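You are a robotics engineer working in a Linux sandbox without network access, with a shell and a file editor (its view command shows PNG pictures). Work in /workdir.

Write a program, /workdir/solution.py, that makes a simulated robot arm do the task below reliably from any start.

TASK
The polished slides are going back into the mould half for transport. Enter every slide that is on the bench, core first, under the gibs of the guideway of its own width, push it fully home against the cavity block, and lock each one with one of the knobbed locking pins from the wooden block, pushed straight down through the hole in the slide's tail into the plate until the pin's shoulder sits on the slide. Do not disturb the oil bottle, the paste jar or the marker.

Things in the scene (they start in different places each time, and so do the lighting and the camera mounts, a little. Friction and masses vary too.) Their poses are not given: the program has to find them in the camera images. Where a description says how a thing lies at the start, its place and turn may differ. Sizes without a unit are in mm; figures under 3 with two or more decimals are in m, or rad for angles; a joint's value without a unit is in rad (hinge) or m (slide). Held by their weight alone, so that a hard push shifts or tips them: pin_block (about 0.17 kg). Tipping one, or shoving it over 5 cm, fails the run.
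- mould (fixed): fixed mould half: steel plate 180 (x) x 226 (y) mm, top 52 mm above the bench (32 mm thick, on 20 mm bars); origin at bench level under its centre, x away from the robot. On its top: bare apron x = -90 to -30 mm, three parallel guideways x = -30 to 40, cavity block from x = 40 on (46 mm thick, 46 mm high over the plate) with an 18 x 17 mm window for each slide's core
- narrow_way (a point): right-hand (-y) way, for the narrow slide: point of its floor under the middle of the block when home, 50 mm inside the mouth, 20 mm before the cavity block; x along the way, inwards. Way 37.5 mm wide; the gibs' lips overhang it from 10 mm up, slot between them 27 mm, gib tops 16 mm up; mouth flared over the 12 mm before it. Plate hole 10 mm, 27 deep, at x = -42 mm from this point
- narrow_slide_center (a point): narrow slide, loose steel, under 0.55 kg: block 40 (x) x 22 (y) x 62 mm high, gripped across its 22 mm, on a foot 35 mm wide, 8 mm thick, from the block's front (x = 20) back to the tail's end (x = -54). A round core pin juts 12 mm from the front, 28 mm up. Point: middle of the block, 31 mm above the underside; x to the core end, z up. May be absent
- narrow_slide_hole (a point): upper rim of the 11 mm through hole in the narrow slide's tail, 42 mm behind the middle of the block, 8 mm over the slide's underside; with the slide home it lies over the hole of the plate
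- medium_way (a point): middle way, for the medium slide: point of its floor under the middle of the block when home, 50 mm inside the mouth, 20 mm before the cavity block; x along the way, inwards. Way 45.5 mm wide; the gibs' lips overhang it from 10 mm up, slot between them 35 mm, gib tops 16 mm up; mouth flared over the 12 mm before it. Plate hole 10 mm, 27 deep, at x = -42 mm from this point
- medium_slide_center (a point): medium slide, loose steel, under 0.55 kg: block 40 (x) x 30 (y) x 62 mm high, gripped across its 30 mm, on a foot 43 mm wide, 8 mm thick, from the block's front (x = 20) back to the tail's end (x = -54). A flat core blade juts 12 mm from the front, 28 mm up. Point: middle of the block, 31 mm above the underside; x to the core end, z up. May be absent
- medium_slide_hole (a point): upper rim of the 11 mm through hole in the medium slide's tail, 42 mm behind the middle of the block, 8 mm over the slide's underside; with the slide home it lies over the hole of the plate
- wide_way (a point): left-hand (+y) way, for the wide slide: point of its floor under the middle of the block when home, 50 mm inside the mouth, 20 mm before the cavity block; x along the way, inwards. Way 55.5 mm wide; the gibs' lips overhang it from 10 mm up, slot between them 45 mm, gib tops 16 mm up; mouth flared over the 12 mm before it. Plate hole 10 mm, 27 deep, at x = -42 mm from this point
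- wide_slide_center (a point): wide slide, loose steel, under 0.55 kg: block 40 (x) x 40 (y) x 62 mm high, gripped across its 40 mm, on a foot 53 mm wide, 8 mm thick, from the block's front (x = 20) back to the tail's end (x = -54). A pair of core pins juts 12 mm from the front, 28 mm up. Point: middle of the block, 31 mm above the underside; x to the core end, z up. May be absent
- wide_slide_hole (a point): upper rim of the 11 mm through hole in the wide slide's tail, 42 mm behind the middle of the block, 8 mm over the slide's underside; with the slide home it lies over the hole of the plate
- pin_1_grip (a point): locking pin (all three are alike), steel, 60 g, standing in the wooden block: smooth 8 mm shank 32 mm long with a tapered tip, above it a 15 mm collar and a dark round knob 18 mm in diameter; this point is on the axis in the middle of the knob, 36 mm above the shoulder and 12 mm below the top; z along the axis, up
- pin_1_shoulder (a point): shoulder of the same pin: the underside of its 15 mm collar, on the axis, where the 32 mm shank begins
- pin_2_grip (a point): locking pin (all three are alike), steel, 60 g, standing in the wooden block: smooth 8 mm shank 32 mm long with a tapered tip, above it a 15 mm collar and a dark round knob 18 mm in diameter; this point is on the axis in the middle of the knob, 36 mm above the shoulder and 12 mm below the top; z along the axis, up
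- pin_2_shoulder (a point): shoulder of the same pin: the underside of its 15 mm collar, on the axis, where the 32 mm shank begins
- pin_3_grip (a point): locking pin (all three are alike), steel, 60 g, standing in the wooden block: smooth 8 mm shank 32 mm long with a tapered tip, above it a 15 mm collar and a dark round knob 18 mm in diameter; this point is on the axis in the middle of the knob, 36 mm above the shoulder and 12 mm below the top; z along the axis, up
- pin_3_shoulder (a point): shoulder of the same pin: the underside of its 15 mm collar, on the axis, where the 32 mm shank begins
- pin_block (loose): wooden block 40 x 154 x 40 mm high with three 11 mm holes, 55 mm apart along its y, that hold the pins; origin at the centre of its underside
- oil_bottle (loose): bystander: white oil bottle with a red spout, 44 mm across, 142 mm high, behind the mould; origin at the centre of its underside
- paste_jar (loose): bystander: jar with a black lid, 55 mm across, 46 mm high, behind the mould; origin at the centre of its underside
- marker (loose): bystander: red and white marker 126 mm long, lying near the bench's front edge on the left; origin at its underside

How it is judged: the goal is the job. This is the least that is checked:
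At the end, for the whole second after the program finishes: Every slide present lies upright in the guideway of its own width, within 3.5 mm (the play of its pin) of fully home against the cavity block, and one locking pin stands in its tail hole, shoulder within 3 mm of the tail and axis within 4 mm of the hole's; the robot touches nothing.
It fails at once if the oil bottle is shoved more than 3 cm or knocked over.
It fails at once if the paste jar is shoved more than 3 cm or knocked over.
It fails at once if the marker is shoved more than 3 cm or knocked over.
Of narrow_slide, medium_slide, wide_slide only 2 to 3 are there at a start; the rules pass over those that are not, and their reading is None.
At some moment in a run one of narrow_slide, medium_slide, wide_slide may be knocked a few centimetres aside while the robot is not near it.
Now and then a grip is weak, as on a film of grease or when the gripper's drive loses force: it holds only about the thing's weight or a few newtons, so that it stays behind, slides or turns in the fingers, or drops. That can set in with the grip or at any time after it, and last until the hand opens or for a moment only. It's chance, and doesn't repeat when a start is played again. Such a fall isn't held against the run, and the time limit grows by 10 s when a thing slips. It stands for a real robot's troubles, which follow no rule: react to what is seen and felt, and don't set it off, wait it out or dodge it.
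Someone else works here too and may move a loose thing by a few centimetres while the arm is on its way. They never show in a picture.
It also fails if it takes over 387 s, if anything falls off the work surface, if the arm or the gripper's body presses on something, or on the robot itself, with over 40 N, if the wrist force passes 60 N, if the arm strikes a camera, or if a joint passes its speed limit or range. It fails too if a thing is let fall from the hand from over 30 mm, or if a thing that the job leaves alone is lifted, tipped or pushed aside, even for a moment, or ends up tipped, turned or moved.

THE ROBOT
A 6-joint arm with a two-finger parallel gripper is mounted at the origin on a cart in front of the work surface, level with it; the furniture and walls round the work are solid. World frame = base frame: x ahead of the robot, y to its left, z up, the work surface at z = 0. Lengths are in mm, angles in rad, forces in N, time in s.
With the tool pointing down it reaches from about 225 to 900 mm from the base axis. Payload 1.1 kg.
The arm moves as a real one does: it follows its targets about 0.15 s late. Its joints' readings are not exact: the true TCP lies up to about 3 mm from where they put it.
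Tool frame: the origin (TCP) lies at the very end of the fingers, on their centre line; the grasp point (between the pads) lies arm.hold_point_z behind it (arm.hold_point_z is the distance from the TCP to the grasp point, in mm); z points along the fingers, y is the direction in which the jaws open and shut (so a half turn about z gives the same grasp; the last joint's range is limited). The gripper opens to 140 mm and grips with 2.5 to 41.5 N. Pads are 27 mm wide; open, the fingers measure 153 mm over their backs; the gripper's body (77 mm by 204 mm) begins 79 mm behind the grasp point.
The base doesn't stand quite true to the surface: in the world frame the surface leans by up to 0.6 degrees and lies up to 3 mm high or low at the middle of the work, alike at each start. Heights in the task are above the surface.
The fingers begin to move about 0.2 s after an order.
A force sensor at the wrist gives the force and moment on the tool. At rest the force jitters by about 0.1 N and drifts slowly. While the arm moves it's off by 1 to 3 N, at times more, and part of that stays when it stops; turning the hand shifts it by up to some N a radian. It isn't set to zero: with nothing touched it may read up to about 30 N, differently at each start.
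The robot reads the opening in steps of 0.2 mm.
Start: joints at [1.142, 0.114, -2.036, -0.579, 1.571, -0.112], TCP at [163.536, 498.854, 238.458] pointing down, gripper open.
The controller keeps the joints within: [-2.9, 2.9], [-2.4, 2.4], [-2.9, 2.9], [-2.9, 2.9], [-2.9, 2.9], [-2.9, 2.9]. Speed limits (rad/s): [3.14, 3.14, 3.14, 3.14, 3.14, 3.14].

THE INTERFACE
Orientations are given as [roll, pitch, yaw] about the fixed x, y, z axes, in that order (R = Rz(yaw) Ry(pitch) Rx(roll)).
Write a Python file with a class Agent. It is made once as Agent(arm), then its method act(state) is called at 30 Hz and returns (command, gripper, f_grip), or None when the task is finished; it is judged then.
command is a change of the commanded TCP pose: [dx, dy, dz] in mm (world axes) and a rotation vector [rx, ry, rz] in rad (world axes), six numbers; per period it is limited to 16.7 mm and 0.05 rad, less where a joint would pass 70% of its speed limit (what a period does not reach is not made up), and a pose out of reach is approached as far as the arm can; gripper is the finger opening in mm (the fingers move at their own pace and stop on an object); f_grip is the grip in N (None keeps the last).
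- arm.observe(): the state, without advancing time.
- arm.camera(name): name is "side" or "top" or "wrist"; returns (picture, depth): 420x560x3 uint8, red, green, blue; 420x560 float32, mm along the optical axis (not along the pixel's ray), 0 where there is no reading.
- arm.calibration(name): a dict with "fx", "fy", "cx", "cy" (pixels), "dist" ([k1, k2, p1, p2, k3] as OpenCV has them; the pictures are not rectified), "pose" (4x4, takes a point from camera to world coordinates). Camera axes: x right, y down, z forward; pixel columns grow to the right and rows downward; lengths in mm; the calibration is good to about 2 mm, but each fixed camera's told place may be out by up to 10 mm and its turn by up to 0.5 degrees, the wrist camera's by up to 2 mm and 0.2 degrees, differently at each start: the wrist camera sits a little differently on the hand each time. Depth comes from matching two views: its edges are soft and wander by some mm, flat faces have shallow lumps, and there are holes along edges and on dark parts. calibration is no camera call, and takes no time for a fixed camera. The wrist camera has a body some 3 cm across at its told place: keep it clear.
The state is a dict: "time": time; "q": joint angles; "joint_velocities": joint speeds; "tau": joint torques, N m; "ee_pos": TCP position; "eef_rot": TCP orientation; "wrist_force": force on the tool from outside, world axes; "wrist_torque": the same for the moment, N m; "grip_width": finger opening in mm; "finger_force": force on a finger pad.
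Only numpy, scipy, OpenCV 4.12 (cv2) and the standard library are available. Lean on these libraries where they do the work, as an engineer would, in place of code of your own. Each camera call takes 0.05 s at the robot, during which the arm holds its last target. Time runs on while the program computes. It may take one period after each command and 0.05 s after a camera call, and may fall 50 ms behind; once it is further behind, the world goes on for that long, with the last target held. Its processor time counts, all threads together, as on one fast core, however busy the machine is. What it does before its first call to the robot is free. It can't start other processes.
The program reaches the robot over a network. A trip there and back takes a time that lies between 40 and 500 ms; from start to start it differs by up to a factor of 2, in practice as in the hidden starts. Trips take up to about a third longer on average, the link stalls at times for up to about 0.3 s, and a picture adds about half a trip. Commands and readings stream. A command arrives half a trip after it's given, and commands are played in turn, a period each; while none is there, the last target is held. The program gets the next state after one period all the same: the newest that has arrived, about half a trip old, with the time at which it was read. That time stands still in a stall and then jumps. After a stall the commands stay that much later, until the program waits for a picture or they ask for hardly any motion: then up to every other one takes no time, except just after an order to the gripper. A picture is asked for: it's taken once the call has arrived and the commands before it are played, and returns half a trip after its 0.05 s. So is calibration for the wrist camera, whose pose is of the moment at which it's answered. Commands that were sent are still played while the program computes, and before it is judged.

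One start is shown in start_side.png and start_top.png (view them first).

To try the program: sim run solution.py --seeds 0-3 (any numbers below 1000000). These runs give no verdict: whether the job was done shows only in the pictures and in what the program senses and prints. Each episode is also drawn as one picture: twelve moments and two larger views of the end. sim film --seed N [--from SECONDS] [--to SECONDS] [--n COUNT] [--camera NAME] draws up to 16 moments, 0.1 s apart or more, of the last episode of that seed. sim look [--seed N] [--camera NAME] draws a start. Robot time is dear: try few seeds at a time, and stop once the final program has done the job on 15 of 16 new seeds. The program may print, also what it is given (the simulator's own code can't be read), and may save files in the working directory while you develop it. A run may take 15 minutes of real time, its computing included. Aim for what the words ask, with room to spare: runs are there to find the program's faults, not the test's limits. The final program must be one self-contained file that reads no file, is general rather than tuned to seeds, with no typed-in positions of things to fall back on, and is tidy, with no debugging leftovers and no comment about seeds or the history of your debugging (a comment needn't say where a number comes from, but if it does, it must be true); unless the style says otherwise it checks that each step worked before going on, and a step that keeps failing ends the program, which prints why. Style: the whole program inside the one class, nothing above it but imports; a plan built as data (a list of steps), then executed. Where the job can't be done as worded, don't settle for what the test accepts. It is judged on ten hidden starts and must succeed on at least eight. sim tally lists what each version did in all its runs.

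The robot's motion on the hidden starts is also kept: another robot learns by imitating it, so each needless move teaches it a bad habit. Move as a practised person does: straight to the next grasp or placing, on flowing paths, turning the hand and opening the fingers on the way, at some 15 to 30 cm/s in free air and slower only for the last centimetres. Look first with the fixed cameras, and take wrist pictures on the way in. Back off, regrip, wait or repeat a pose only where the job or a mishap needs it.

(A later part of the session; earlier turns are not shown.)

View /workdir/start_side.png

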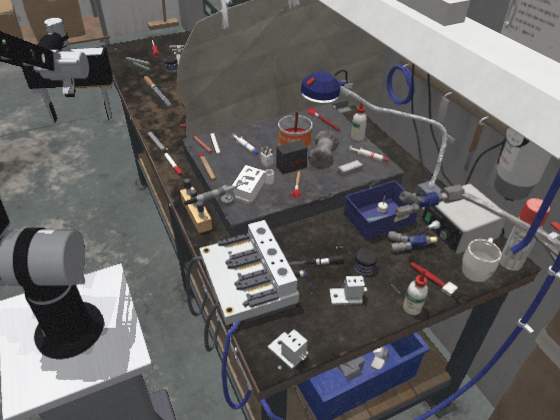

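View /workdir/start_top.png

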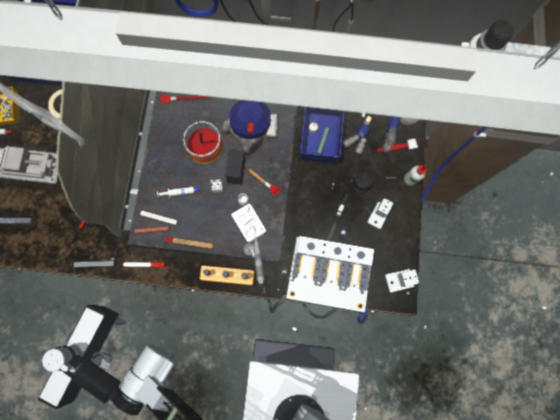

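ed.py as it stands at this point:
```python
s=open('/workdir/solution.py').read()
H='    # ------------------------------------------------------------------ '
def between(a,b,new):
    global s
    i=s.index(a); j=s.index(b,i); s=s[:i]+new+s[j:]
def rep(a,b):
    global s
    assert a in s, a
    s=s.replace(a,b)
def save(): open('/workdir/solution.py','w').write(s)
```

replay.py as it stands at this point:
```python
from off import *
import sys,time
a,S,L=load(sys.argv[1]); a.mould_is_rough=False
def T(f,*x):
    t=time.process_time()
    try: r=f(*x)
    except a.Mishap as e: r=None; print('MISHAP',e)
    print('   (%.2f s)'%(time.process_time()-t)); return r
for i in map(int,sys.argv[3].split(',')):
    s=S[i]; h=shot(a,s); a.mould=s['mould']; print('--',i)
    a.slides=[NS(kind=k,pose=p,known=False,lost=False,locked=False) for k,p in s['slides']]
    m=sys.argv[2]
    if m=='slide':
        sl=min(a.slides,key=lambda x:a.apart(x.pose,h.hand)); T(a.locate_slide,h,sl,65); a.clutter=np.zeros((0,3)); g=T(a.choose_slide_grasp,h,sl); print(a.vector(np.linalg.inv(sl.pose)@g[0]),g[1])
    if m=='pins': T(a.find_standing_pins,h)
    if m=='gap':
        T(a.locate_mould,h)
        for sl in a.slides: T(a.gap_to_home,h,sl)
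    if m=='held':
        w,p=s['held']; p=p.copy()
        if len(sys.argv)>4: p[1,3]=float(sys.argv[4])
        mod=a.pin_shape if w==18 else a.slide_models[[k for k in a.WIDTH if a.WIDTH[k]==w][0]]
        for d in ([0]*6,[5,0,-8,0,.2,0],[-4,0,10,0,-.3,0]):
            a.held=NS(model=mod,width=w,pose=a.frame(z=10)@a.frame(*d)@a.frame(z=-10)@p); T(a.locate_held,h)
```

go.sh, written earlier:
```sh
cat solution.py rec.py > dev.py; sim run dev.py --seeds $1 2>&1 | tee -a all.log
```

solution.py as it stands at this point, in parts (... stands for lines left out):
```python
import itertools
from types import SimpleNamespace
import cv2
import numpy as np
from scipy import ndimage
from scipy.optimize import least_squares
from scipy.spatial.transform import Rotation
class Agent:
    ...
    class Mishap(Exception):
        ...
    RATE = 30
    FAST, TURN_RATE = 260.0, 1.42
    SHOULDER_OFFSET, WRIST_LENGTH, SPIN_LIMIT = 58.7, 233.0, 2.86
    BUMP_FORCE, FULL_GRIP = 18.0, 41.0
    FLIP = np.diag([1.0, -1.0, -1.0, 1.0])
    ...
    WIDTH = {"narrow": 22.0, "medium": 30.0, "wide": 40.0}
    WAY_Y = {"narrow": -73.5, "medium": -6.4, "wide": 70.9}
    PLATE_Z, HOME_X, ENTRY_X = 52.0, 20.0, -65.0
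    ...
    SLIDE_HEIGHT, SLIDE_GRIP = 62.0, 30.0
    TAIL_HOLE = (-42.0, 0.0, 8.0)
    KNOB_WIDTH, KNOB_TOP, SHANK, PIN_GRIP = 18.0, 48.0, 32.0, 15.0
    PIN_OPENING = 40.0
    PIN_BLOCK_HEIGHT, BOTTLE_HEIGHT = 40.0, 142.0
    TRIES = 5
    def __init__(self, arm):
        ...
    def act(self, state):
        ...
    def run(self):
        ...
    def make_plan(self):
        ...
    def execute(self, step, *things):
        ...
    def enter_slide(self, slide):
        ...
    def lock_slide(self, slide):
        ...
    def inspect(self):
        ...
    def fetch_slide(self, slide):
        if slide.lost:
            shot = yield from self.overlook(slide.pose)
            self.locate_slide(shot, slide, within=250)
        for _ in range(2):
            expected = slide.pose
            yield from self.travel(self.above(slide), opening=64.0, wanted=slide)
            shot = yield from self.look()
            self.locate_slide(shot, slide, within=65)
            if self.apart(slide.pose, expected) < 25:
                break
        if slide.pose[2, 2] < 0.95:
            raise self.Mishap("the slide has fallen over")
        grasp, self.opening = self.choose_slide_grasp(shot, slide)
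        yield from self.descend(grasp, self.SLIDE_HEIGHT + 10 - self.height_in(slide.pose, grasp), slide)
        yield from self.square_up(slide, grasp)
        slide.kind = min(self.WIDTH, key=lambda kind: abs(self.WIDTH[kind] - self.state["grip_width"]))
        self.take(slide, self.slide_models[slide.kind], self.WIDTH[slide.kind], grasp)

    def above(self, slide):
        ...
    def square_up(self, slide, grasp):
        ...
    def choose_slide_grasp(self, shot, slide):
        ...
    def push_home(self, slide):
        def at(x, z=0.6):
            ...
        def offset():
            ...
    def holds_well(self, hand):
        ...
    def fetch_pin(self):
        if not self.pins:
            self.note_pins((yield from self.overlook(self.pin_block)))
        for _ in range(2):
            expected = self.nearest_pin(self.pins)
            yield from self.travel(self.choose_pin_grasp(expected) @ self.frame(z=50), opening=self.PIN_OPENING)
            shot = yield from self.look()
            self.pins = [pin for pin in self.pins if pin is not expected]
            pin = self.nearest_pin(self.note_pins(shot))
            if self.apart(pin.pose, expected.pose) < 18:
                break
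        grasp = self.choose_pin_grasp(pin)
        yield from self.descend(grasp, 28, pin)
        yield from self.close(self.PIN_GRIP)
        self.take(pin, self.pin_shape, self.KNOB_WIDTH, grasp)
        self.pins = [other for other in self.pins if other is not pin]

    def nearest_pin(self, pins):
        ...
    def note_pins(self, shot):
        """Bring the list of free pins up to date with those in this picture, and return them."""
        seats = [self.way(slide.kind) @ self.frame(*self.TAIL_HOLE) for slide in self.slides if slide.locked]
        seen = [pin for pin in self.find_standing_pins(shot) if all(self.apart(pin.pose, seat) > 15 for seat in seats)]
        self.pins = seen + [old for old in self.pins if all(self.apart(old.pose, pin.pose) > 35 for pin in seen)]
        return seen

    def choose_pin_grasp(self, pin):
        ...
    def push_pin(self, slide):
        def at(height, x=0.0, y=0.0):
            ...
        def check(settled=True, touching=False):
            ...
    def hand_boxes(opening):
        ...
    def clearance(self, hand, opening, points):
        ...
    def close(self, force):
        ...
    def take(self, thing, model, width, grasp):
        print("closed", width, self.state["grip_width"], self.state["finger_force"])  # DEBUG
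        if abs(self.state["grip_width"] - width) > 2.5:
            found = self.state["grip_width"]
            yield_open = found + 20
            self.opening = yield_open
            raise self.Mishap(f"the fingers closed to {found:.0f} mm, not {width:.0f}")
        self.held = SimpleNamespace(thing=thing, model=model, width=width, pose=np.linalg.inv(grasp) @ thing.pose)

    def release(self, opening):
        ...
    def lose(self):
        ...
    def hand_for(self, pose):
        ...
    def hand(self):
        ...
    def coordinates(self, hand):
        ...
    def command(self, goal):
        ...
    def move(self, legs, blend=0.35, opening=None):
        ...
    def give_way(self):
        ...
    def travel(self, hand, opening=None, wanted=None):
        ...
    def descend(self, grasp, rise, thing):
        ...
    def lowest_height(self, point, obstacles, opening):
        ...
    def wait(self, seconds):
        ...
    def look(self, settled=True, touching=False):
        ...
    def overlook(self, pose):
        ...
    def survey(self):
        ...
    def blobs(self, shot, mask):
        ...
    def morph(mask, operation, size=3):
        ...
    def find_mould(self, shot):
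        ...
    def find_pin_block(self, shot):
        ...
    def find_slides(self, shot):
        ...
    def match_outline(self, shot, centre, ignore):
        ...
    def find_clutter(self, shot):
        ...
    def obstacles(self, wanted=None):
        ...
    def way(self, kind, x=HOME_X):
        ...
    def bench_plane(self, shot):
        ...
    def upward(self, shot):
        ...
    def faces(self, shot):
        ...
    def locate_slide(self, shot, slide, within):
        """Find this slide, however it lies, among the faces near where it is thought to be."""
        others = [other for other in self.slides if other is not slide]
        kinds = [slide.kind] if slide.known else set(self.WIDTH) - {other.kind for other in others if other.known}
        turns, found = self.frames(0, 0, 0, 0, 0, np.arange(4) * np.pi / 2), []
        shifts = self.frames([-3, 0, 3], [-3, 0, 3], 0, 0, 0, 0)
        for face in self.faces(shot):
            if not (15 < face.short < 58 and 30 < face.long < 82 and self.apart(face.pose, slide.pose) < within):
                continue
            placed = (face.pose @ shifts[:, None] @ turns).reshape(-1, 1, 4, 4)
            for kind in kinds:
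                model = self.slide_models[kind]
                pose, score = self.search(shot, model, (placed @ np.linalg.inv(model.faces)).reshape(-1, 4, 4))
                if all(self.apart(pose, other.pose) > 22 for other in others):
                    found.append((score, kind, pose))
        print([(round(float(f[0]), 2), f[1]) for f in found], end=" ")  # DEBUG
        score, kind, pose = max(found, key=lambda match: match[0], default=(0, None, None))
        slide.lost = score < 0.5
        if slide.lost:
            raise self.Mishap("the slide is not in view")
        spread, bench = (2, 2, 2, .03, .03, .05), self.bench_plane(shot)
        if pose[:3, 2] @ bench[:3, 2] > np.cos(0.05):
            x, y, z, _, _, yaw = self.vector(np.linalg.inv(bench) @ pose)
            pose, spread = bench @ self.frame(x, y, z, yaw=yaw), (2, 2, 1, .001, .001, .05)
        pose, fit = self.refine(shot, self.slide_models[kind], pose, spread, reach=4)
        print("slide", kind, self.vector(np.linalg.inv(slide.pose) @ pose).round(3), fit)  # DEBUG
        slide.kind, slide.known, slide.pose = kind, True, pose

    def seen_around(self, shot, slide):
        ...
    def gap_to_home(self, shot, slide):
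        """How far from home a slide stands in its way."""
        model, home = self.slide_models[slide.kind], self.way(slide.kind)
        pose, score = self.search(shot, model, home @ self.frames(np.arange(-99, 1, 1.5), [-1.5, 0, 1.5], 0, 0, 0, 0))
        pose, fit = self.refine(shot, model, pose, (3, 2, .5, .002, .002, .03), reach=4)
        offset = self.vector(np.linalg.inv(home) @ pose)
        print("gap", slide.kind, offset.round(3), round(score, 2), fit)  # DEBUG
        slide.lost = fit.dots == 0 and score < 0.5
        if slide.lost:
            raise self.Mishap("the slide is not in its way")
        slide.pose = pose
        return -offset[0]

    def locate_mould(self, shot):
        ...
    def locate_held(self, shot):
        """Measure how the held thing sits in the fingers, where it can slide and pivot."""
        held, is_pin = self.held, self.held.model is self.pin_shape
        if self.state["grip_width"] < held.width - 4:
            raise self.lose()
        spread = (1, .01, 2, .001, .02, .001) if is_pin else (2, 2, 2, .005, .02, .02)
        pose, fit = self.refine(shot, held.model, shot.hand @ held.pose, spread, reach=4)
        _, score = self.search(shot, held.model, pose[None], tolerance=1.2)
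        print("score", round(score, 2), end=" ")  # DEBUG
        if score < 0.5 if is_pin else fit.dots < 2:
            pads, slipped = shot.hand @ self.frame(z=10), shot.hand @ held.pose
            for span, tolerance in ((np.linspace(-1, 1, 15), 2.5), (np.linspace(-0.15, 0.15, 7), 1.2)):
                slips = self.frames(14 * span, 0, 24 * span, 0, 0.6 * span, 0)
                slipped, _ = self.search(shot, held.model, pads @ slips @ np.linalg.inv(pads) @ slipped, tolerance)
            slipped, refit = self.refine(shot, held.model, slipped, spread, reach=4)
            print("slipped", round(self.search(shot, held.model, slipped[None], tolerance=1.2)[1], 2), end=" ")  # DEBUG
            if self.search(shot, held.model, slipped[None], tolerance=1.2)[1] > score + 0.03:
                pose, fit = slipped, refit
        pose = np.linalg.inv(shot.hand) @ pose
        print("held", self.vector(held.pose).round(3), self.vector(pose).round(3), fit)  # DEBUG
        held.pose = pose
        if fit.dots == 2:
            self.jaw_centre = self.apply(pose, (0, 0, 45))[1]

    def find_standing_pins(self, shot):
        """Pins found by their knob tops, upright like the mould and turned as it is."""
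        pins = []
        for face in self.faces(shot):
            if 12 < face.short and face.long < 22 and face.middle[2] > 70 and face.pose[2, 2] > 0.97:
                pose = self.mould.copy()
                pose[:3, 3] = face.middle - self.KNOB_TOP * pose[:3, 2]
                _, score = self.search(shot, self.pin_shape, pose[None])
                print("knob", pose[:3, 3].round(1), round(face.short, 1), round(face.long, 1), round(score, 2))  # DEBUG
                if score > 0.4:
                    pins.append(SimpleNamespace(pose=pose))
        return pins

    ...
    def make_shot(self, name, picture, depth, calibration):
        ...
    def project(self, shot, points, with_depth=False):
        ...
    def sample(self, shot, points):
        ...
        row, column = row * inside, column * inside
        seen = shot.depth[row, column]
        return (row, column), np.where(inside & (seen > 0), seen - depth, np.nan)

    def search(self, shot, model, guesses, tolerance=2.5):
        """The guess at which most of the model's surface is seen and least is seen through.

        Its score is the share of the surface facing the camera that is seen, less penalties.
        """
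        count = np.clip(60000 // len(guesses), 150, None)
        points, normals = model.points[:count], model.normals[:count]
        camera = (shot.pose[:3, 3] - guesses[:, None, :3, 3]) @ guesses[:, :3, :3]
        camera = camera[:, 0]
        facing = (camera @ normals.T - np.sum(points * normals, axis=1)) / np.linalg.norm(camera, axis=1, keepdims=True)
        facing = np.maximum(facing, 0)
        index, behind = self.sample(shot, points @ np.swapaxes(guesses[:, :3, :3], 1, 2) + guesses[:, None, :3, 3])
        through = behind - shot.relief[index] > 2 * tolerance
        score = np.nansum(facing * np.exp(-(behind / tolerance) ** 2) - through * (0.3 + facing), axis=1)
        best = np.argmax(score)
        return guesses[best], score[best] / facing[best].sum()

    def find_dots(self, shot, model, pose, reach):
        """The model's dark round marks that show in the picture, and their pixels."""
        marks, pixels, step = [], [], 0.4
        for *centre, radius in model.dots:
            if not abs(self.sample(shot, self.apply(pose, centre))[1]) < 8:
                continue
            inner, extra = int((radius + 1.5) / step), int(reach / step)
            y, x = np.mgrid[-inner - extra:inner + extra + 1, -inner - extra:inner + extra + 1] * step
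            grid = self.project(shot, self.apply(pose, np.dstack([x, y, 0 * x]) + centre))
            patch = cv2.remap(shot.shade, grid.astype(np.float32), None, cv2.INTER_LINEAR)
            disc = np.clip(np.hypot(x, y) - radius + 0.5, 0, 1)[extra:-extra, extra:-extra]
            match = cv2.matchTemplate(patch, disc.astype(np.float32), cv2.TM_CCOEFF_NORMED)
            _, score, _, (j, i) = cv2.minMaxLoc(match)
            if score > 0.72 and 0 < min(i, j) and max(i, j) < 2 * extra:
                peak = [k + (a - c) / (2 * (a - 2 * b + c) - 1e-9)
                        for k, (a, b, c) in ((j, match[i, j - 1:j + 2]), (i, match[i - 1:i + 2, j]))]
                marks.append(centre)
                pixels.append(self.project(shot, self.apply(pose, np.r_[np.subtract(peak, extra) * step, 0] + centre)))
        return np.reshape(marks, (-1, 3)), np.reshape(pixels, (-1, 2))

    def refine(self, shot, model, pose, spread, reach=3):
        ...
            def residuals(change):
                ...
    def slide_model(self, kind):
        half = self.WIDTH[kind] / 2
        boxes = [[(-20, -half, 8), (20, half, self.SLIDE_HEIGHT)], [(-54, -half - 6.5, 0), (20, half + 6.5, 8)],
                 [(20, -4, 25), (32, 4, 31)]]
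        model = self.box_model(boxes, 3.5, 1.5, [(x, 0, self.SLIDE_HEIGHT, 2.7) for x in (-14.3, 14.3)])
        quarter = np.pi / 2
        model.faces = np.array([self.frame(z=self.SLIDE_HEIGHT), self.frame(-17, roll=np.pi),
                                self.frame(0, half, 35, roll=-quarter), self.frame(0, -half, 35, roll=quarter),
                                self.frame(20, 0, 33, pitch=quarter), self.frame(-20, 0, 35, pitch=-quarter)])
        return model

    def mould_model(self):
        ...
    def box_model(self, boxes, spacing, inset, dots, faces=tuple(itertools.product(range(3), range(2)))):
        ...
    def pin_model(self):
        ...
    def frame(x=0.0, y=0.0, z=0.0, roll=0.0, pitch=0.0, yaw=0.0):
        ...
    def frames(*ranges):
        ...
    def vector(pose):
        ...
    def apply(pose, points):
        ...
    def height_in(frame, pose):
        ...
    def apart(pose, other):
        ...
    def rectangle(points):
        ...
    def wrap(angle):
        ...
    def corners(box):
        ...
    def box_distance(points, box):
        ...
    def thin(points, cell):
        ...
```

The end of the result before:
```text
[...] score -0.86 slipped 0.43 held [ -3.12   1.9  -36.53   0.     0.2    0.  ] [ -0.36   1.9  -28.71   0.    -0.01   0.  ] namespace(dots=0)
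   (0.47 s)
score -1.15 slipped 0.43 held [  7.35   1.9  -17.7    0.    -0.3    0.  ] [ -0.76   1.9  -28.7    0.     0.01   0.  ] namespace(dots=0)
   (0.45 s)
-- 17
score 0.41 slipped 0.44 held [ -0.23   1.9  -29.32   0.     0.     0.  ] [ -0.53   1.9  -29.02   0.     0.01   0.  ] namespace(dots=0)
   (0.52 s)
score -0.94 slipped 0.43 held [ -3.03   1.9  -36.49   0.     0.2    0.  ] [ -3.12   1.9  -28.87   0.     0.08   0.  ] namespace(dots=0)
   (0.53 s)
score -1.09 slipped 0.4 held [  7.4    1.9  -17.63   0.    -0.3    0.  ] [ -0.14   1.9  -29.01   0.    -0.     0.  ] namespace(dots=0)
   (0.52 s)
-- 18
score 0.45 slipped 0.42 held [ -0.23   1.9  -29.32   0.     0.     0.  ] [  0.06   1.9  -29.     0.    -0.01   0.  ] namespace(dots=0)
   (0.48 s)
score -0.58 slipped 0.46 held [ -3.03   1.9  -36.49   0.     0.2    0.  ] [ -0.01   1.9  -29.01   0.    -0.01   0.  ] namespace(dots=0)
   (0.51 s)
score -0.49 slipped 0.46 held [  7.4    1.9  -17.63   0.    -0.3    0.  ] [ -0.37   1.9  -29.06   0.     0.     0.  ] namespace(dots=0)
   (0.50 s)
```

```bash
cd /workdir; python3 - <<'E'
from ed import *
between('        facing = np.maximum(facing, 0)','    def find_dots','''        weight = np.sqrt(np.maximum(facing - 0.1, 0))
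        index, behind = self.sample(shot, points @ np.swapaxes(guesses[:, :3, :3], 1, 2) + guesses[:, None, :3, 3])
        through = behind - shot.relief[index] > 2 * tolerance
        score = np.nansum(weight * np.exp(-(behind / tolerance) ** 2) - through * (0.3 + weight), axis=1)
        best = np.argmax(score)
        return guesses[best], score[best] / np.sum(weight[best] * np.where(behind[best] > -2 * tolerance, 1, 0.25))

''')
rep('''        Its score is the share of the surface facing the camera that is seen, less penalties.''','''        Its score nears 1 when all of the surface that faces the camera and is not hidden is seen.''')
rep('''        camera = (shot.pose[:3, 3] - guesses[:, None, :3, 3]) @ guesses[:, :3, :3]
        camera = camera[:, 0]
''','''        camera = np.einsum("gi,gij->gj", shot.pose[:3, 3] - guesses[:, :3, 3], guesses[:, :3, :3])
''')
between('        turns, found = self.frames','        spread, bench =','''        nudges = self.frames([-2.5, 0, 2.5], [-2.5, 0, 2.5], 0, 0, 0, 0)
        found = []
        for face in self.faces(shot):
            if self.apart(face.pose, slide.pose) > within:
                continue
            for kind, turn in itertools.product(kinds, range(4)):
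                model = self.slide_models[kind]
                sizes = (face.short, face.long) if turn % 2 else (face.long, face.short)
                for frame, size in model.faces:
                    misfit = np.abs(np.subtract(size, sizes) - 1).sum()
                    if misfit < 16:
                        guesses = face.pose @ nudges @ self.frame(yaw=turn * np.pi / 2) @ np.linalg.inv(frame)
                        pose, score = self.search(shot, model, guesses)
                        if all(self.apart(pose, other.pose) > 22 for other in others):
                            found.append((score - 0.015 * misfit, kind, pose))
        print(sorted([(round(float(f[0]), 2), f[1]) for f in found])[-4:], end=" ")  # DEBUG
        score, kind, pose = max(found, key=lambda match: match[0], default=(0, None, None))
        slide.lost = score < 0.4
        if slide.lost:
            raise self.Mishap("the slide is not in view")
''')
between('        quarter = np.pi / 2','        return model','''        quarter, width = np.pi / 2, 2 * half
        model.faces = [(self.frame(z=self.SLIDE_HEIGHT), (40, width)),
                       (self.frame(-17, roll=np.pi), (74, width + 13)),
                       (self.frame(0, half, 35, roll=-quarter), (40, 54)),
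                       (self.frame(0, -half, 35, roll=quarter), (40, 54)),
                       (self.frame(20, 0, 31, pitch=quarter), (62, width + 6)),
                       (self.frame(-20, 0, 35, pitch=-quarter), (54, width))]
''')
rep("if score < 0.5 if is_pin else fit.dots < 2:","if score < 0.35 or (not is_pin and fit.dots < 2):")
rep("face.middle[2] > 70 and face.pose[2, 2] > 0.97:","face.pose[2, 2] > 0.97:")
rep('''        seats = [self.way(slide.kind) @ self.frame(*self.TAIL_HOLE) for slide in self.slides if slide.locked]
        seen = [pin for pin in self.find_standing_pins(shot) if all(self.apart(pin.pose, seat) > 15 for seat in seats)]
''','''        seats = [self.way(slide.kind) @ self.frame(*self.TAIL_HOLE) for slide in self.slides if not slide.locked]
        seen = [pin for pin in self.find_standing_pins(shot)
                if abs(self.height_in(self.mould, pin.pose) - self.PIN_BLOCK_HEIGHT) < 6
                or any(self.apart(pin.pose, seat) < 15 for seat in seats)]
''')
rep("round(score, 2)","round(float(score), 2)")
save()
E
f=d/r218130741.pk; python3 replay.py $f slide 1,4,7; python3 replay.py $f pins 10,13,19; python3 replay.py $f gap 11,19;  python3 replay.py $f held 2,5,11,12,14,17,18 1.9 | grep -v '^   ('
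```

```text
-- 1
[(-0.12, 'medium'), (0.12, 'narrow'), (0.12, 'narrow'), (0.7, 'narrow')] slide narrow [ 4.26 -7.57 -3.66  0.01  0.   -0.01] namespace(dots=2)
   (0.21 s)
grasp 28.8    (0.05 s)
[ 0.  0. 34.  0.  0.  0.] 46.0
-- 4
[(0.39, 'wide'), (0.41, 'wide'), (0.5, 'medium'), (0.7, 'wide')] slide wide [-1.16  3.56 -1.48 -0.    0.01  0.05] namespace(dots=2)
   (0.23 s)
grasp 37.5    (0.04 s)
[ 0.  0. 34.  0.  0. -0.] 64.0
-- 7
[(0.44, 'medium'), (0.46, 'medium'), (0.56, 'narrow'), (0.72, 'medium')] slide medium [ 3.29  1.08 -1.38  0.01  0.01  0.03] namespace(dots=2)
   (0.16 s)
grasp 72.5    (0.04 s)
[ 0.  0. 34. -0.  0.  0.] 54.0
-- 10
knob [439.  169.8  95. ] 16.0 17.9 0.64
knob [377.9 232.4  36.3] 15.5 16.1 0.75
knob [377.4 287.4  36.7] 15.0 15.9 0.66
   (0.18 s)
-- 13
knob [375.1 342.3  36.6] 15.9 17.2 0.71
knob [375.1 288.   36.4] 15.2 15.9 0.72
   (0.07 s)
-- 19
knob [495.7 -77.9  55.6] 15.0 15.8 0.68
knob [477.3  63.3  56.7] 14.8 15.1 0.67
knob [486.6 -12.5  56.2] 15.2 15.3 0.72
   (0.09 s)
-- 11
mould [507.95  -2.86  -3.71   0.01  -0.     0.13] namespace(dots=18)
   (0.13 s)
gap medium [-2.77  0.97  0.02 -0.    0.   -0.01] 0.67 namespace(dots=2)
   (0.07 s)
gap narrow [ 0.15 -0.1  -0.16  0.    0.    0.  ] 0.73 namespace(dots=2)
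   (0.07 s)
gap wide [-1.5   0.17 -0.2  -0.   -0.    0.01] 0.46 namespace(dots=0)
MISHAP the slide is not in its way
   (0.05 s)
-- 19
mould [507.89  -3.06  -3.6    0.01  -0.     0.13] namespace(dots=19)
   (0.13 s)
gap medium [-2.27  0.91  0.04  0.   -0.    0.  ] 0.73 namespace(dots=2)
   (0.07 s)
gap narrow [ 0.2  -0.14  0.02  0.    0.    0.  ] 0.68 namespace(dots=2)
   (0.07 s)
gap wide [ 0.27  0.16  0.   -0.    0.    0.  ] 0.66 namespace(dots=2)
   (0.07 s)
-- 2
score 0.52 held [  8.29   1.9  -33.85  -0.    -0.2    0.  ] [  8.14   1.95 -32.92  -0.    -0.2    0.  ] namespace(dots=2)
score -0.55 slipped 0.52 held [  4.41   1.9  -42.62  -0.     0.     0.  ] [  8.17   2.03 -32.92  -0.    -0.2    0.  ] namespace(dots=2)
score -1.09 slipped 0.52 held [ 16.88   1.9  -19.44  -0.    -0.5    0.  ] [  8.12   2.03 -32.88  -0.    -0.2    0.  ] namespace(dots=2)
-- 5
score 0.5 held [ -0.07   1.9  -40.42  -0.    -0.     0.  ] [ -0.16   1.9  -40.08  -0.    -0.     0.  ] namespace(dots=2)
score -0.14 slipped 0.5 held [ -5.09   1.9  -47.41  -0.     0.2    0.  ] [ -0.19   1.88 -40.11  -0.    -0.     0.  ] namespace(dots=2)
score -1.16 slipped 0.5 held [ 10.83   1.9  -28.19  -0.    -0.3    0.  ] [ -0.15   2.05 -40.07   0.    -0.     0.  ] namespace(dots=2)
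-- 11
score 0.54 held [  0.03   1.9  -29.23   0.     0.     0.  ] [  0.2    1.9  -28.7    0.    -0.01   0.  ] namespace(dots=0)
score -1.84 slipped 0.54 held [ -2.77   1.9  -36.45   0.     0.2    0.  ] [  0.06   1.9  -28.77   0.    -0.     0.  ] namespace(dots=0)
score -1.17 slipped 0.56 held [  7.62   1.9  -17.47   0.    -0.3    0.  ] [ -0.11   1.9  -28.75   0.     0.     0.  ] namespace(dots=0)
-- 12
score 0.58 held [  0.03   1.9  -29.23   0.     0.     0.  ] [  0.23   1.9  -28.92   0.    -0.     0.  ] namespace(dots=0)
score -1.59 slipped 0.55 held [ -2.77   1.9  -36.45   0.     0.2    0.  ] [  0.51   1.9  -28.71   0.    -0.01  -0.  ] namespace(dots=0)
score -0.66 slipped 0.59 held [  7.62   1.9  -17.47   0.    -0.3    0.  ] [  0.14   1.9  -28.9    0.     0.     0.  ] namespace(dots=0)
-- 14
score 0.5 held [ -0.3    1.9  -29.37   0.     0.     0.  ] [ -0.32   1.9  -28.78   0.    -0.01   0.  ] namespace(dots=0)
score -1.47 slipped 0.52 held [ -3.12   1.9  -36.53   0.     0.2    0.  ] [ -0.36   1.9  -28.71   0.    -0.01   0.  ] namespace(dots=0)
score -1.16 slipped 0.54 held [  7.35   1.9  -17.7    0.    -0.3    0.  ] [ -0.76   1.9  -28.7    0.     0.01   0.  ] namespace(dots=0)
-- 17
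score 0.49 held [ -0.23   1.9  -29.32   0.     0.     0.  ] [ -0.1    1.9  -28.95   0.    -0.     0.  ] namespace(dots=0)
score -1.7 slipped 0.58 held [ -3.03   1.9  -36.49   0.     0.2    0.  ] [ -3.12   1.9  -28.87   0.     0.08   0.  ] namespace(dots=0)
score -1.13 slipped 0.47 held [  7.4    1.9  -17.63   0.    -0.3    0.  ] [ -0.14   1.9  -29.01   0.    -0.     0.  ] namespace(dots=0)
-- 18
score 0.6 held [ -0.23   1.9  -29.32   0.     0.     0.  ] [  0.06   1.9  -29.     0.    -0.01   0.  ] namespace(dots=0)
score -1.06 slipped 0.6 held [ -3.03   1.9  -36.49   0.     0.2    0.  ] [ -0.01   1.9  -29.01   0.    -0.01   0.  ] namespace(dots=0)
score -0.61 slipped 0.59 held [  7.4    1.9  -17.63   0.    -0.3    0.  ] [  0.17   1.9  -29.02   0.    -0.01   0.  ] namespace(dots=0)
```

```bash
cd /workdir; python3 - <<'E'
from ed import *
between('        if abs(self.state["grip_width"] - width) > 2.5:','        self.held = Simple','''        found = self.state["grip_width"]
        if abs(found - width) > 2.5:
            yield from self.release(found + 16)
            raise self.Mishap(f"the fingers closed to {found:.0f} mm, not {width:.0f}")
''')
rep("        self.take(","        yield from self.take(")
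save()
E
sim run --help | head -3; time bash go.sh 2,13,24,25
```

```text
usage: sim run [-h] [--seeds SEEDS] [--film] program

positional arguments:
seed 2: stopped at 47.51 s: the force at the wrist passed 60 N (47.51 s, 0.93 s of it while the program computed)
  peaks (forces smoothed over 0.04 s; joint_speed as a share of its limit): {'wrist_N': 67.82, 'joint_speed': 0.6}; upsets: ['narrow_slide was moved 19 mm at 16.3 s']
  printed:
    d/r219044104.pk
    [0] 0.0 [1] 4.7 [(0.2, 'narrow'), (0.2, 'narrow'), (0.55, 'narrow'), (0.69, 'medium')] slide medium [ 7.452  0.707 -3.994 -0.006  0.001  0.027] namespace(dots=1)
    grasp 30.7 closed 30.0 29.848 29.99836653470993
    [2] 12.0 mould [485.8616 -27.2416  -4.2325   0.0053   0.0004  -0.1165] namespace(dots=19)
    score 0.52 slipped 0.52 held [  0.   0. -34.  -0.   0.  -0.] [  0.287   0.173 -33.545  -0.001   0.002   0.001] namespace(dots=1)
    [3] 15.2 mould [486.5699 -27.0002  -3.6703   0.0064  -0.0015  -0.1169] namespace(dots=13)
    gap medium [ 0.238 -0.222  0.027 -0.     0.001  0.001] 0.67 namespace(dots=2)
    [4] 18.0 [(-0.04, 'wide'), (0.32, 'narrow'), (0.34, 'narrow'), (0.63, 'wide')] slide wide [-3.455 -1.743 -1.1   -0.003 -0.007  0.027] namespace(dots=2)
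    grasp 40.9 closed 40.0 39.852 29.978643357753754
    [5] 22.6 mould [485.6085 -27.2405  -4.4036   0.0055   0.0007  -0.1163] namespace(dots=14)
    score 0.51 held [  0.   0. -34.  -0.   0.   0.] [  0.203   0.205 -33.979  -0.001   0.      0.001] namespace(dots=2)
    [6] 25.6 mould [485.7045 -27.0183  -3.8965   0.0055   0.0005  -0.1175] namespace(dots=8)
    gap wide [ 0.215 -0.067 -0.012 -0.001 -0.     0.002] 0.5 namespace(dots=2)
    [7] 28.6 [(-0.09, 'narrow'), (0.45, 'narrow'), (0.46, 'narrow'), (0.71, 'narrow')] slide narrow [-8.073 22.684 -0.951 -0.004  0.007 -0.   ] namespace(dots=2)
    grasp 61.2 closed 22.0 21.812 29.994832277297974
    [8] 33.4 mould [486.2836 -26.9986  -4.0531   0.0064   0.      -0.1165] namespace(dots=12)
    score 0.5 slipped 0.5 held [ -0.      0.233 -34.     -0.      0.      0.   ] [ -0.216   0.098 -34.064  -0.002  -0.002   0.001] namespace(dots=1)
    [9] 36.4 mould [486.7513 -26.8146  -3.351    0.0071  -0.0001  -0.1196] namespace(dots=4)
    gap narrow [ 0.291  0.017 -0.174 -0.     0.001  0.003] 0.57 namespace(dots=1)
    [10] 39.5 knob [386.8 195.8  36. ] 14.8 16.6 0.74
    knob [383.8 250.6  36.4] 15.7 15.8 0.77
    closed 18.0 17.548000000000002 14.96898204088211
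    [11] 43.7 mould [487.7879 -25.6095  -3.8888   0.0059  -0.0009  -0.117 ] namespace(dots=14)
    score 0.62 held [  0.      0.233 -29.      0.      0.      1.309] [  0.034   0.357 -28.329   0.     -0.014   1.309] namespace(dots=0)
    gap medium [ 0.318 -0.077 -0.291 -0.     0.    -0.001] 0.66 namespace(dots=2)
    [12] 46.1 mould [488.2501 -25.645   -3.8877   0.0056  -0.0023  -0.1168] namespace(dots=12)
    score 0.65 held [  0.034   0.357 -28.329   0.     -0.014   1.309] [  0.034   0.358 -28.385   0.     -0.016   1.309] namespace(dots=0)
    gap medium [ 0.285 -0.297 -0.108 -0.     0.001  0.002] 0.7 namespace(dots=2)
    At 47 s, lock_slide: bumped into something with 43 N
    At 47 s, lock_slide: bumped into something with 31 N
seed 13: ran (71.74 s, 0.89 s of it while the program computed)
  peaks (forces smoothed over 0.04 s; joint_speed as a share of its limit): {'wrist_N': 43.61, 'joint_speed': 0.47}; upsets: ['narrow_slide was moved 32 mm at 4.0 s', 'narrow_slide knocked at 49.6 s']
  printed:
    d/r219044984.pk
    [0] 0.0 [1] 4.7 [(0.37, 'medium'), (0.39, 'medium'), (0.56, 'narrow'), (0.7, 'medium')] slide medium [-2.846  9.198 -2.265 -0.007 -0.004  0.034] namespace(dots=2)
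    grasp 4.0 closed 30.0 29.848 29.9804225564003
    [2] 9.6 mould [523.3461  -8.6966  -2.265    0.0057  -0.0018  -0.0687] namespace(dots=20)
    score 0.48 held [ -0.  -0. -40.   0.   0.  -0.] [  0.348  -0.528 -39.879   0.001   0.     -0.002] namespace(dots=2)
    [3] 12.7 mould [523.9749  -8.52    -1.8377   0.0051  -0.0027  -0.069 ] namespace(dots=13)
    gap medium [ 0.285 -0.109 -0.135 -0.001 -0.     0.001] 0.63 namespace(dots=2)
    [4] 16.4 [(-0.1, 'narrow'), (-0.1, 'wide'), (-0.07, 'wide'), (0.67, 'wide')] slide wide [ 0.491 -0.975 -1.538 -0.008  0.002 -0.031] namespace(dots=2)
    grasp 95.0 closed 40.0 39.852 29.998457729816437
    [5] 22.1 mould [523.1916  -8.8568  -2.3366   0.0047  -0.0014  -0.0681] namespace(dots=12)
    score 0.5 held [  0.     -0.568 -34.      0.      0.      0.   ] [ -0.436  -0.609 -34.261  -0.001   0.001   0.001] namespace(dots=2)
    [6] 25.1 mould [524.3119  -8.4602  -1.7178   0.0055  -0.0034  -0.0677] namespace(dots=7)
    gap wide [ 0.243 -0.268 -0.077 -0.     0.001 -0.001] 0.48 namespace(dots=2)
    [7] 28.2 [(-0.26, 'narrow'), (0.51, 'narrow'), (0.54, 'narrow'), (0.7, 'narrow')] slide narrow [29.639 -3.251 -1.045 -0.003  0.006  0.031] namespace(dots=2)
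    [8] 29.7 [(-0.13, 'narrow'), (0.43, 'narrow'), (0.45, 'narrow'), (0.68, 'narrow')] slide narrow [-0.041  0.104  0.2    0.     0.    -0.   ] namespace(dots=2)
    grasp inf closed 22.0 21.812 29.99967634677887
    [9] 34.3 mould [523.5808  -8.4042  -2.0488   0.0054  -0.0015  -0.0667] namespace(dots=11)
    score 0.46 held [ -0.     -0.546 -34.     -0.      0.      0.   ] [  0.153  -0.504 -34.469   0.     -0.003  -0.002] namespace(dots=2)
    [10] 37.3 mould [524.1285  -8.7217  -1.8143   0.0055  -0.003   -0.0681] namespace(dots=3)
    gap narrow [ 0.118  0.106 -0.074 -0.001  0.001  0.   ] 0.56 namespace(dots=2)
    [11] 40.3 knob [375.1 212.   37.9] 15.5 15.7 0.7
    knob [372.7 266.9  38.1] 16.1 16.6 0.79
    closed 18.0 17.548000000000002 14.999185502529144
    [12] 44.8 mould [523.1024  -8.1883  -2.1311   0.0047  -0.0013  -0.068 ] namespace(dots=16)
    score 0.59 held [ -0.     -0.521 -29.      0.      0.      1.047] [ -0.027  -0.567 -28.998  -0.     -0.01    1.047] namespace(dots=0)
    gap medium [ 0.129 -0.108 -0.083  0.     0.001 -0.006] 0.67 namespace(dots=2)
    [13] 47.2 mould [523.4656  -7.9568  -2.1699   0.0041  -0.0019  -0.0684] namespace(dots=12)
    score 0.64 held [ -0.027  -0.567 -28.998  -0.     -0.01    1.047] [  0.099  -0.348 -29.118  -0.     -0.007   1.047] namespace(dots=0)
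    gap medium [ 0.076 -0.158 -0.105 -0.     0.001 -0.002] 0.71 namespace(dots=2)
    At 48 s, lock_slide: bumped into something with 41 N
    At 48 s, lock_slide: bumped into something with 30 N
    [14] 51.1 knob [371.6 321.   38.1] 15.8 17.0 0.72
    knob [373.1 267.1  37.9] 15.9 15.9 0.75
    closed 18.0 17.548000000000002 14.997415244579315
    [15] 55.5 mould [523.4457  -8.9951  -2.2601   0.0048  -0.0023  -0.0676] namespace(dots=19)
    score 0.58 held [  0.     -0.521 -29.      0.      0.     -0.262] [ -0.196  -0.469 -28.718   0.      0.007  -0.262] namespace(dots=0)
    gap wide [ 0.304 -0.159 -0.179 -0.     0.001 -0.002] 0.62 namespace(dots=2)
    [16] 57.9 mould [523.7084  -8.5427  -2.2665   0.0065  -0.0025  -0.0684] namespace(dots=12)
    score 0.66 held [ -0.196  -0.469 -28.718   0.      0.007  -0.262] [ -0.105  -0.493 -28.862   0.      0.004  -0.262] namespace(dots=0)
    gap wide [ 0.223 -0.165 -0.335  0.    -0.001  0.001] 0.51 namespace(dots=2)
    [17] 60.9 knob [370.8 321.3  38.3] 14.9 16.6 0.75
    closed 18.0 17.548000000000002 15.001262426376343
    [18] 66.1 mould [523.7075  -8.9151  -1.9269   0.0057  -0.0019  -0.0684] namespace(dots=16)
    score 0.61 held [  0.     -0.521 -29.     -0.      0.     -0.   ] [  0.548  -0.521 -29.254   0.     -0.018   0.   ] namespace(dots=0)
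    gap narrow [ 0.103  0.201 -0.211 -0.    -0.    -0.005] 0.62 namespace(dots=2)
    [19] 68.5 mould [524.0663  -8.5557  -1.9474   0.007   -0.0031  -0.0683] namespace(dots=9)
    score 0.61 held [  0.548  -0.521 -29.254   0.     -0.018   0.   ] [  0.764  -0.522 -29.172   0.     -0.023  -0.   ] namespace(dots=0)
    gap narrow [ 0.098  0.1   -0.076 -0.     0.    -0.005] 0.65 namespace(dots=2)
    [20] 70.2 mould [522.6672  -5.4319  -0.6397   0.0062  -0.0009  -0.0693] namespace(dots=17)
    knob [501.5 -10.6  59. ] 15.5 15.9 0.7
    knob [496.3 -77.8  58.6] 15.5 15.6 0.78
    knob [505.8  64.4  59.5] 14.3 16.3 0.74
    gap narrow [ 0.071  0.193 -0.292  0.     0.001 -0.005] 0.71 namespace(dots=2)
    gap medium [ 0.138  1.054 -0.038 -0.     0.001 -0.001] 0.71 namespace(dots=2)
    gap wide [ 0.195 -0.157 -0.146 -0.     0.001 -0.002] 0.66 namespace(dots=2)
    All slides are home and locked.
seed 24: stopped at 46.71 s: the force at the wrist passed 60 N (46.71 s, 0.85 s of it while the program computed)
  peaks (forces smoothed over 0.04 s; joint_speed as a share of its limit): {'wrist_N': 67.99, 'joint_speed': 0.57}; upsets: ['narrow_slide was moved 35 mm at 8.0 s', 'medium_slide knocked at 35.4 s']
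  printed:
    d/r219044681.pk
    [0] 0.0 [1] 4.7 [(0.46, 'medium'), (0.48, 'medium'), (0.57, 'narrow'), (0.74, 'medium')] slide medium [13.05   1.471 -4.309  0.008  0.005 -0.024] namespace(dots=2)
    grasp 31.1 closed 30.0 30.012 29.808531403541565
    [2] 9.3 mould [447.2423 -21.238   -4.5235   0.0079  -0.0005   0.002 ] namespace(dots=17)
    score 0.5 held [  0.   0. -34.  -0.   0.   0.] [ -0.471   1.951 -33.731  -0.003  -0.001   0.013] namespace(dots=2)
    [3] 12.4 mould [448.0321 -21.3423  -4.0342   0.008   -0.0028   0.0025] namespace(dots=10)
    gap medium [ 0.123 -0.114  0.075 -0.001  0.001  0.001] 0.62 namespace(dots=2)
    [4] 15.2 [(0.18, 'narrow'), (0.2, 'narrow'), (0.23, 'narrow'), (0.66, 'narrow')] slide narrow [ 21.72  -26.125  -1.286   0.003   0.007  -0.016] namespace(dots=2)
    [5] 16.5 [(-0.11, 'narrow'), (0.46, 'narrow'), (0.47, 'narrow'), (0.74, 'narrow')] slide narrow [-0.353  0.184  0.334  0.001  0.001  0.001] namespace(dots=2)
    grasp inf closed 22.0 21.812 29.985638558864594
    [6] 20.8 mould [447.6064 -20.8451  -4.0607   0.0073  -0.0013   0.0022] namespace(dots=13)
    score 0.47 slipped 0.47 held [  0.      2.068 -34.      0.      0.     -0.   ] [ -0.018   2.06  -34.455  -0.     -0.002   0.   ] namespace(dots=1)
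    [7] 24.0 mould [448.2261 -21.5419  -3.5529   0.0079  -0.0036   0.0048] namespace(dots=3)
    gap narrow [ 0.017  0.244 -0.23  -0.     0.     0.011] 0.53 namespace(dots=1)
    [8] 26.2 [(-0.05, 'wide'), (0.37, 'wide'), (0.38, 'wide'), (0.65, 'wide')] slide wide [-2.804  0.826 -1.004  0.007 -0.006  0.072] namespace(dots=2)
    grasp 62.4 closed 40.0 39.852 29.995185434818268
    [9] 31.0 mould [447.1028 -21.2587  -4.8986   0.0091  -0.       0.0033] namespace(dots=12)
    score 0.5 held [ -0.      2.068 -34.      0.      0.      0.   ] [  0.18    1.966 -33.898  -0.002   0.      0.001] namespace(dots=2)
    [10] 34.0 mould [447.8831 -21.1792  -4.3383   0.0099  -0.0026   0.0021] namespace(dots=8)
    gap wide [ 0.241  0.19  -0.083 -0.001 -0.    -0.   ] 0.59 namespace(dots=2)
    [11] 36.7 knob [391.6 231.8  35.9] 15.6 15.9 0.76
    [12] 38.5 knob [391.8 178.3  35.8] 15.3 16.0 0.9
    knob [391.7 232.3  36. ] 15.7 16.7 0.74
    knob [391.7 287.5  36.3] 15.6 16.5 0.76
    closed 18.0 17.548000000000002 15.000763088464737
    [13] 42.9 mould [449.1021 -23.1417  -4.2765   0.0082  -0.0044   0.001 ] namespace(dots=12)
    score 0.54 held [  0.      2.063 -29.      0.      0.      1.047] [  0.035   2.124 -28.756   0.     -0.013   1.047] namespace(dots=0)
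    gap medium [ 0.247 -1.134 -0.289 -0.     0.001  0.   ] 0.69 namespace(dots=2)
    [14] 45.2 mould [449.3666 -23.1606  -4.1837   0.0078  -0.0052   0.0015] namespace(dots=13)
    score 0.6 held [  0.035   2.124 -28.756   0.     -0.013   1.047] [  0.147   2.318 -28.663  -0.     -0.026   1.047] namespace(dots=0)
    gap medium [ 0.278 -1.202 -0.13  -0.001  0.     0.004] 0.67 namespace(dots=2)
    At 46 s, lock_slide: bumped into something with 37 N
    At 46 s, lock_slide: bumped into something with 24 N
seed 25: ran (68.49 s, 1.12 s of it while the program computed)
  peaks (forces smoothed over 0.04 s; joint_speed as a share of its limit): {'wrist_N': 40.47, 'joint_speed': 0.58}
  printed:
    d/r219044285.pk
    [0] 0.0 [1] 4.7 [(0.12, 'medium'), (0.46, 'narrow'), (0.48, 'narrow'), (0.7, 'narrow')] slide narrow [-9.164  2.374 -3.725 -0.002  0.001  0.07 ] namespace(dots=2)
    grasp 26.6 closed 22.0 21.812 29.923734068870544
    [2] 9.7 mould [489.6519 -38.0857  -3.339    0.0107  -0.0027  -0.0371] namespace(dots=11)
    score 0.44 held [  0.   0. -34.  -0.   0.  -0.] [  0.037   1.896 -33.705   0.001  -0.003   0.005] namespace(dots=2)
    [3] 12.7 mould [490.1787 -38.375   -2.8913   0.0098  -0.0043  -0.0369] namespace(dots=4)
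    gap narrow [ 0.12   0.013 -0.128 -0.    -0.     0.001] 0.57 namespace(dots=2)
    [4] 15.6 [(0.39, 'wide'), (0.41, 'wide'), (0.52, 'medium'), (0.71, 'wide')] slide wide [-4.336  4.315 -1.553 -0.002 -0.008  0.063] namespace(dots=2)
    grasp 25.3 closed 40.0 39.852 29.993905127048492
    [5] 20.2 mould [489.4524 -38.5249  -4.1628   0.0081  -0.0022  -0.0364] namespace(dots=14)
    score 0.49 held [  0.      1.852 -34.      0.      0.      0.   ] [ -0.2     1.791 -33.978  -0.001   0.001   0.004] namespace(dots=2)
    [6] 23.1 mould [490.3928 -38.607   -3.4335   0.0091  -0.0037  -0.0366] namespace(dots=10)
    gap wide [ 0.118  0.411 -0.076 -0.     0.001  0.001] 0.54 namespace(dots=2)
    [7] 25.7 [(-0.12, 'medium'), (0.07, 'medium'), (0.07, 'medium'), (0.71, 'medium')] slide medium [-3.717  0.119 -1.335  0.005 -0.007 -0.027] namespace(dots=2)
    grasp 14.0 closed 30.0 29.848 29.963747262954712
    [8] 30.4 mould [489.1924 -38.2071  -4.0401   0.0092  -0.0007  -0.0365] namespace(dots=16)
    score 0.5 held [  0.      1.844 -34.     -0.      0.     -0.   ] [  0.231   1.848 -33.09   -0.001   0.004   0.002] namespace(dots=2)
    [9] 33.3 mould [489.8758 -38.4687  -3.418    0.0092  -0.004   -0.037 ] namespace(dots=6)
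    gap medium [ 0.157  0.31  -0.169  0.     0.     0.   ] 0.66 namespace(dots=2)
    [10] 36.3 knob [371.5 269.4  36.3] 15.8 16.2 0.8
    closed 18.0 17.548000000000002 15.002148002386093
    [11] 41.2 mould [491.9578 -37.8686  -3.4092   0.0081  -0.0052  -0.0377] namespace(dots=12)
    score 0.52 held [ -0.      1.882 -29.      0.      0.      0.785] [  0.715   2.595 -28.425   0.     -0.011   0.785] namespace(dots=0)
    gap narrow [ 0.117  0.043 -0.197  0.    -0.    -0.   ] 0.69 namespace(dots=2)
    [12] 43.5 mould [491.8292 -37.9691  -3.3938   0.0075  -0.0042  -0.0396] namespace(dots=6)
    score 0.55 held [  0.715   2.595 -28.425   0.     -0.011   0.785] [  0.737   2.615 -28.443   0.001  -0.014   0.785] namespace(dots=0)
    gap narrow [ 0.011 -0.031 -0.055  0.     0.001  0.007] 0.68 namespace(dots=2)
    At 44 s, lock_slide: bumped into something with 38 N
    At 44 s, lock_slide: bumped into something with 20 N
    At 46 s, lock_slide: bumped into something with 18 N
    [13] 48.1 knob [371.1 378.4  37.2] 15.6 16.3 0.73
    knob [370.8 324.1  36.8] 15.9 16.3 0.7
    closed 18.0 17.548000000000002 14.980035871267319
    [14] 52.6 mould [489.3675 -38.3936  -4.1737   0.0081  -0.0029  -0.0367] namespace(dots=17)
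    score 0.56 held [  0.      1.882 -29.     -0.      0.     -0.   ] [ -0.307   1.882 -28.645   0.     -0.001   0.   ] namespace(dots=0)
    gap wide [ 0.206  0.338 -0.031 -0.     0.    -0.001] 0.65 namespace(dots=2)
    [15] 55.0 mould [489.7467 -38.5767  -3.9319   0.009   -0.004   -0.0368] namespace(dots=15)
    score 0.57 held [ -0.307   1.882 -28.645   0.     -0.001   0.   ] [ -0.398   1.881 -28.618   0.      0.004   0.   ] namespace(dots=0)
    gap wide [ 0.162  0.345 -0.2   -0.001  0.    -0.   ] 0.62 namespace(dots=2)
    [16] 58.1 knob [370.1 378.4  36.9] 15.4 15.8 0.73
    closed 18.0 17.548000000000002 14.98734176158905
    [17] 62.9 mould [489.6076 -38.2217  -3.7205   0.0096  -0.0034  -0.037 ] namespace(dots=20)
    score 0.58 held [  0.      1.882 -29.      0.      0.      0.   ] [ -0.337   1.882 -28.811   0.     -0.002   0.   ] namespace(dots=0)
    gap medium [ 0.213  0.254 -0.095 -0.001  0.001 -0.002] 0.68 namespace(dots=2)
    [18] 65.3 mould [489.9036 -38.5567  -3.5285   0.0087  -0.0037  -0.0365] namespace(dots=17)
    score 0.52 held [ -0.337   1.882 -28.811   0.     -0.002   0.   ] [ -0.203   1.881 -28.897   0.      0.001   0.   ] namespace(dots=0)
    gap medium [ 0.218  0.257 -0.078 -0.     0.    -0.   ] 0.72 namespace(dots=2)
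    [19] 67.0 mould [487.9122 -37.6357  -0.8461   0.0098  -0.0007  -0.0361] namespace(dots=19)
    knob [466.5 -44.6  58.8] 15.4 15.7 0.65
    knob [468.7  32.   59.7] 14.8 16.5 0.74
    knob [ 463.9 -110.5   58.2] 15.1 15.8 0.79
    gap medium [ 0.25   0.15  -0.094 -0.001  0.     0.002] 0.76 namespace(dots=2)
    gap wide [ 0.15   0.179 -0.084 -0.003  0.001 -0.001] 0.66 namespace(dots=2)
    gap narrow [ 0.082  0.551 -0.164 -0.     0.001 -0.006] 0.64 namespace(dots=2)
    All slides are home and locked.
seed 2 drawn, picture: /workdir/pics/film_35_2.png
seed 13 drawn, picture: /workdir/pics/film_35_13.png
seed 24 drawn, picture: /workdir/pics/film_35_24.png
seed 25 drawn, picture: /workdir/pics/film_35_25.png
4 run

real	5m45.053s
user	0m0.085s
sys	0m0.031s
```

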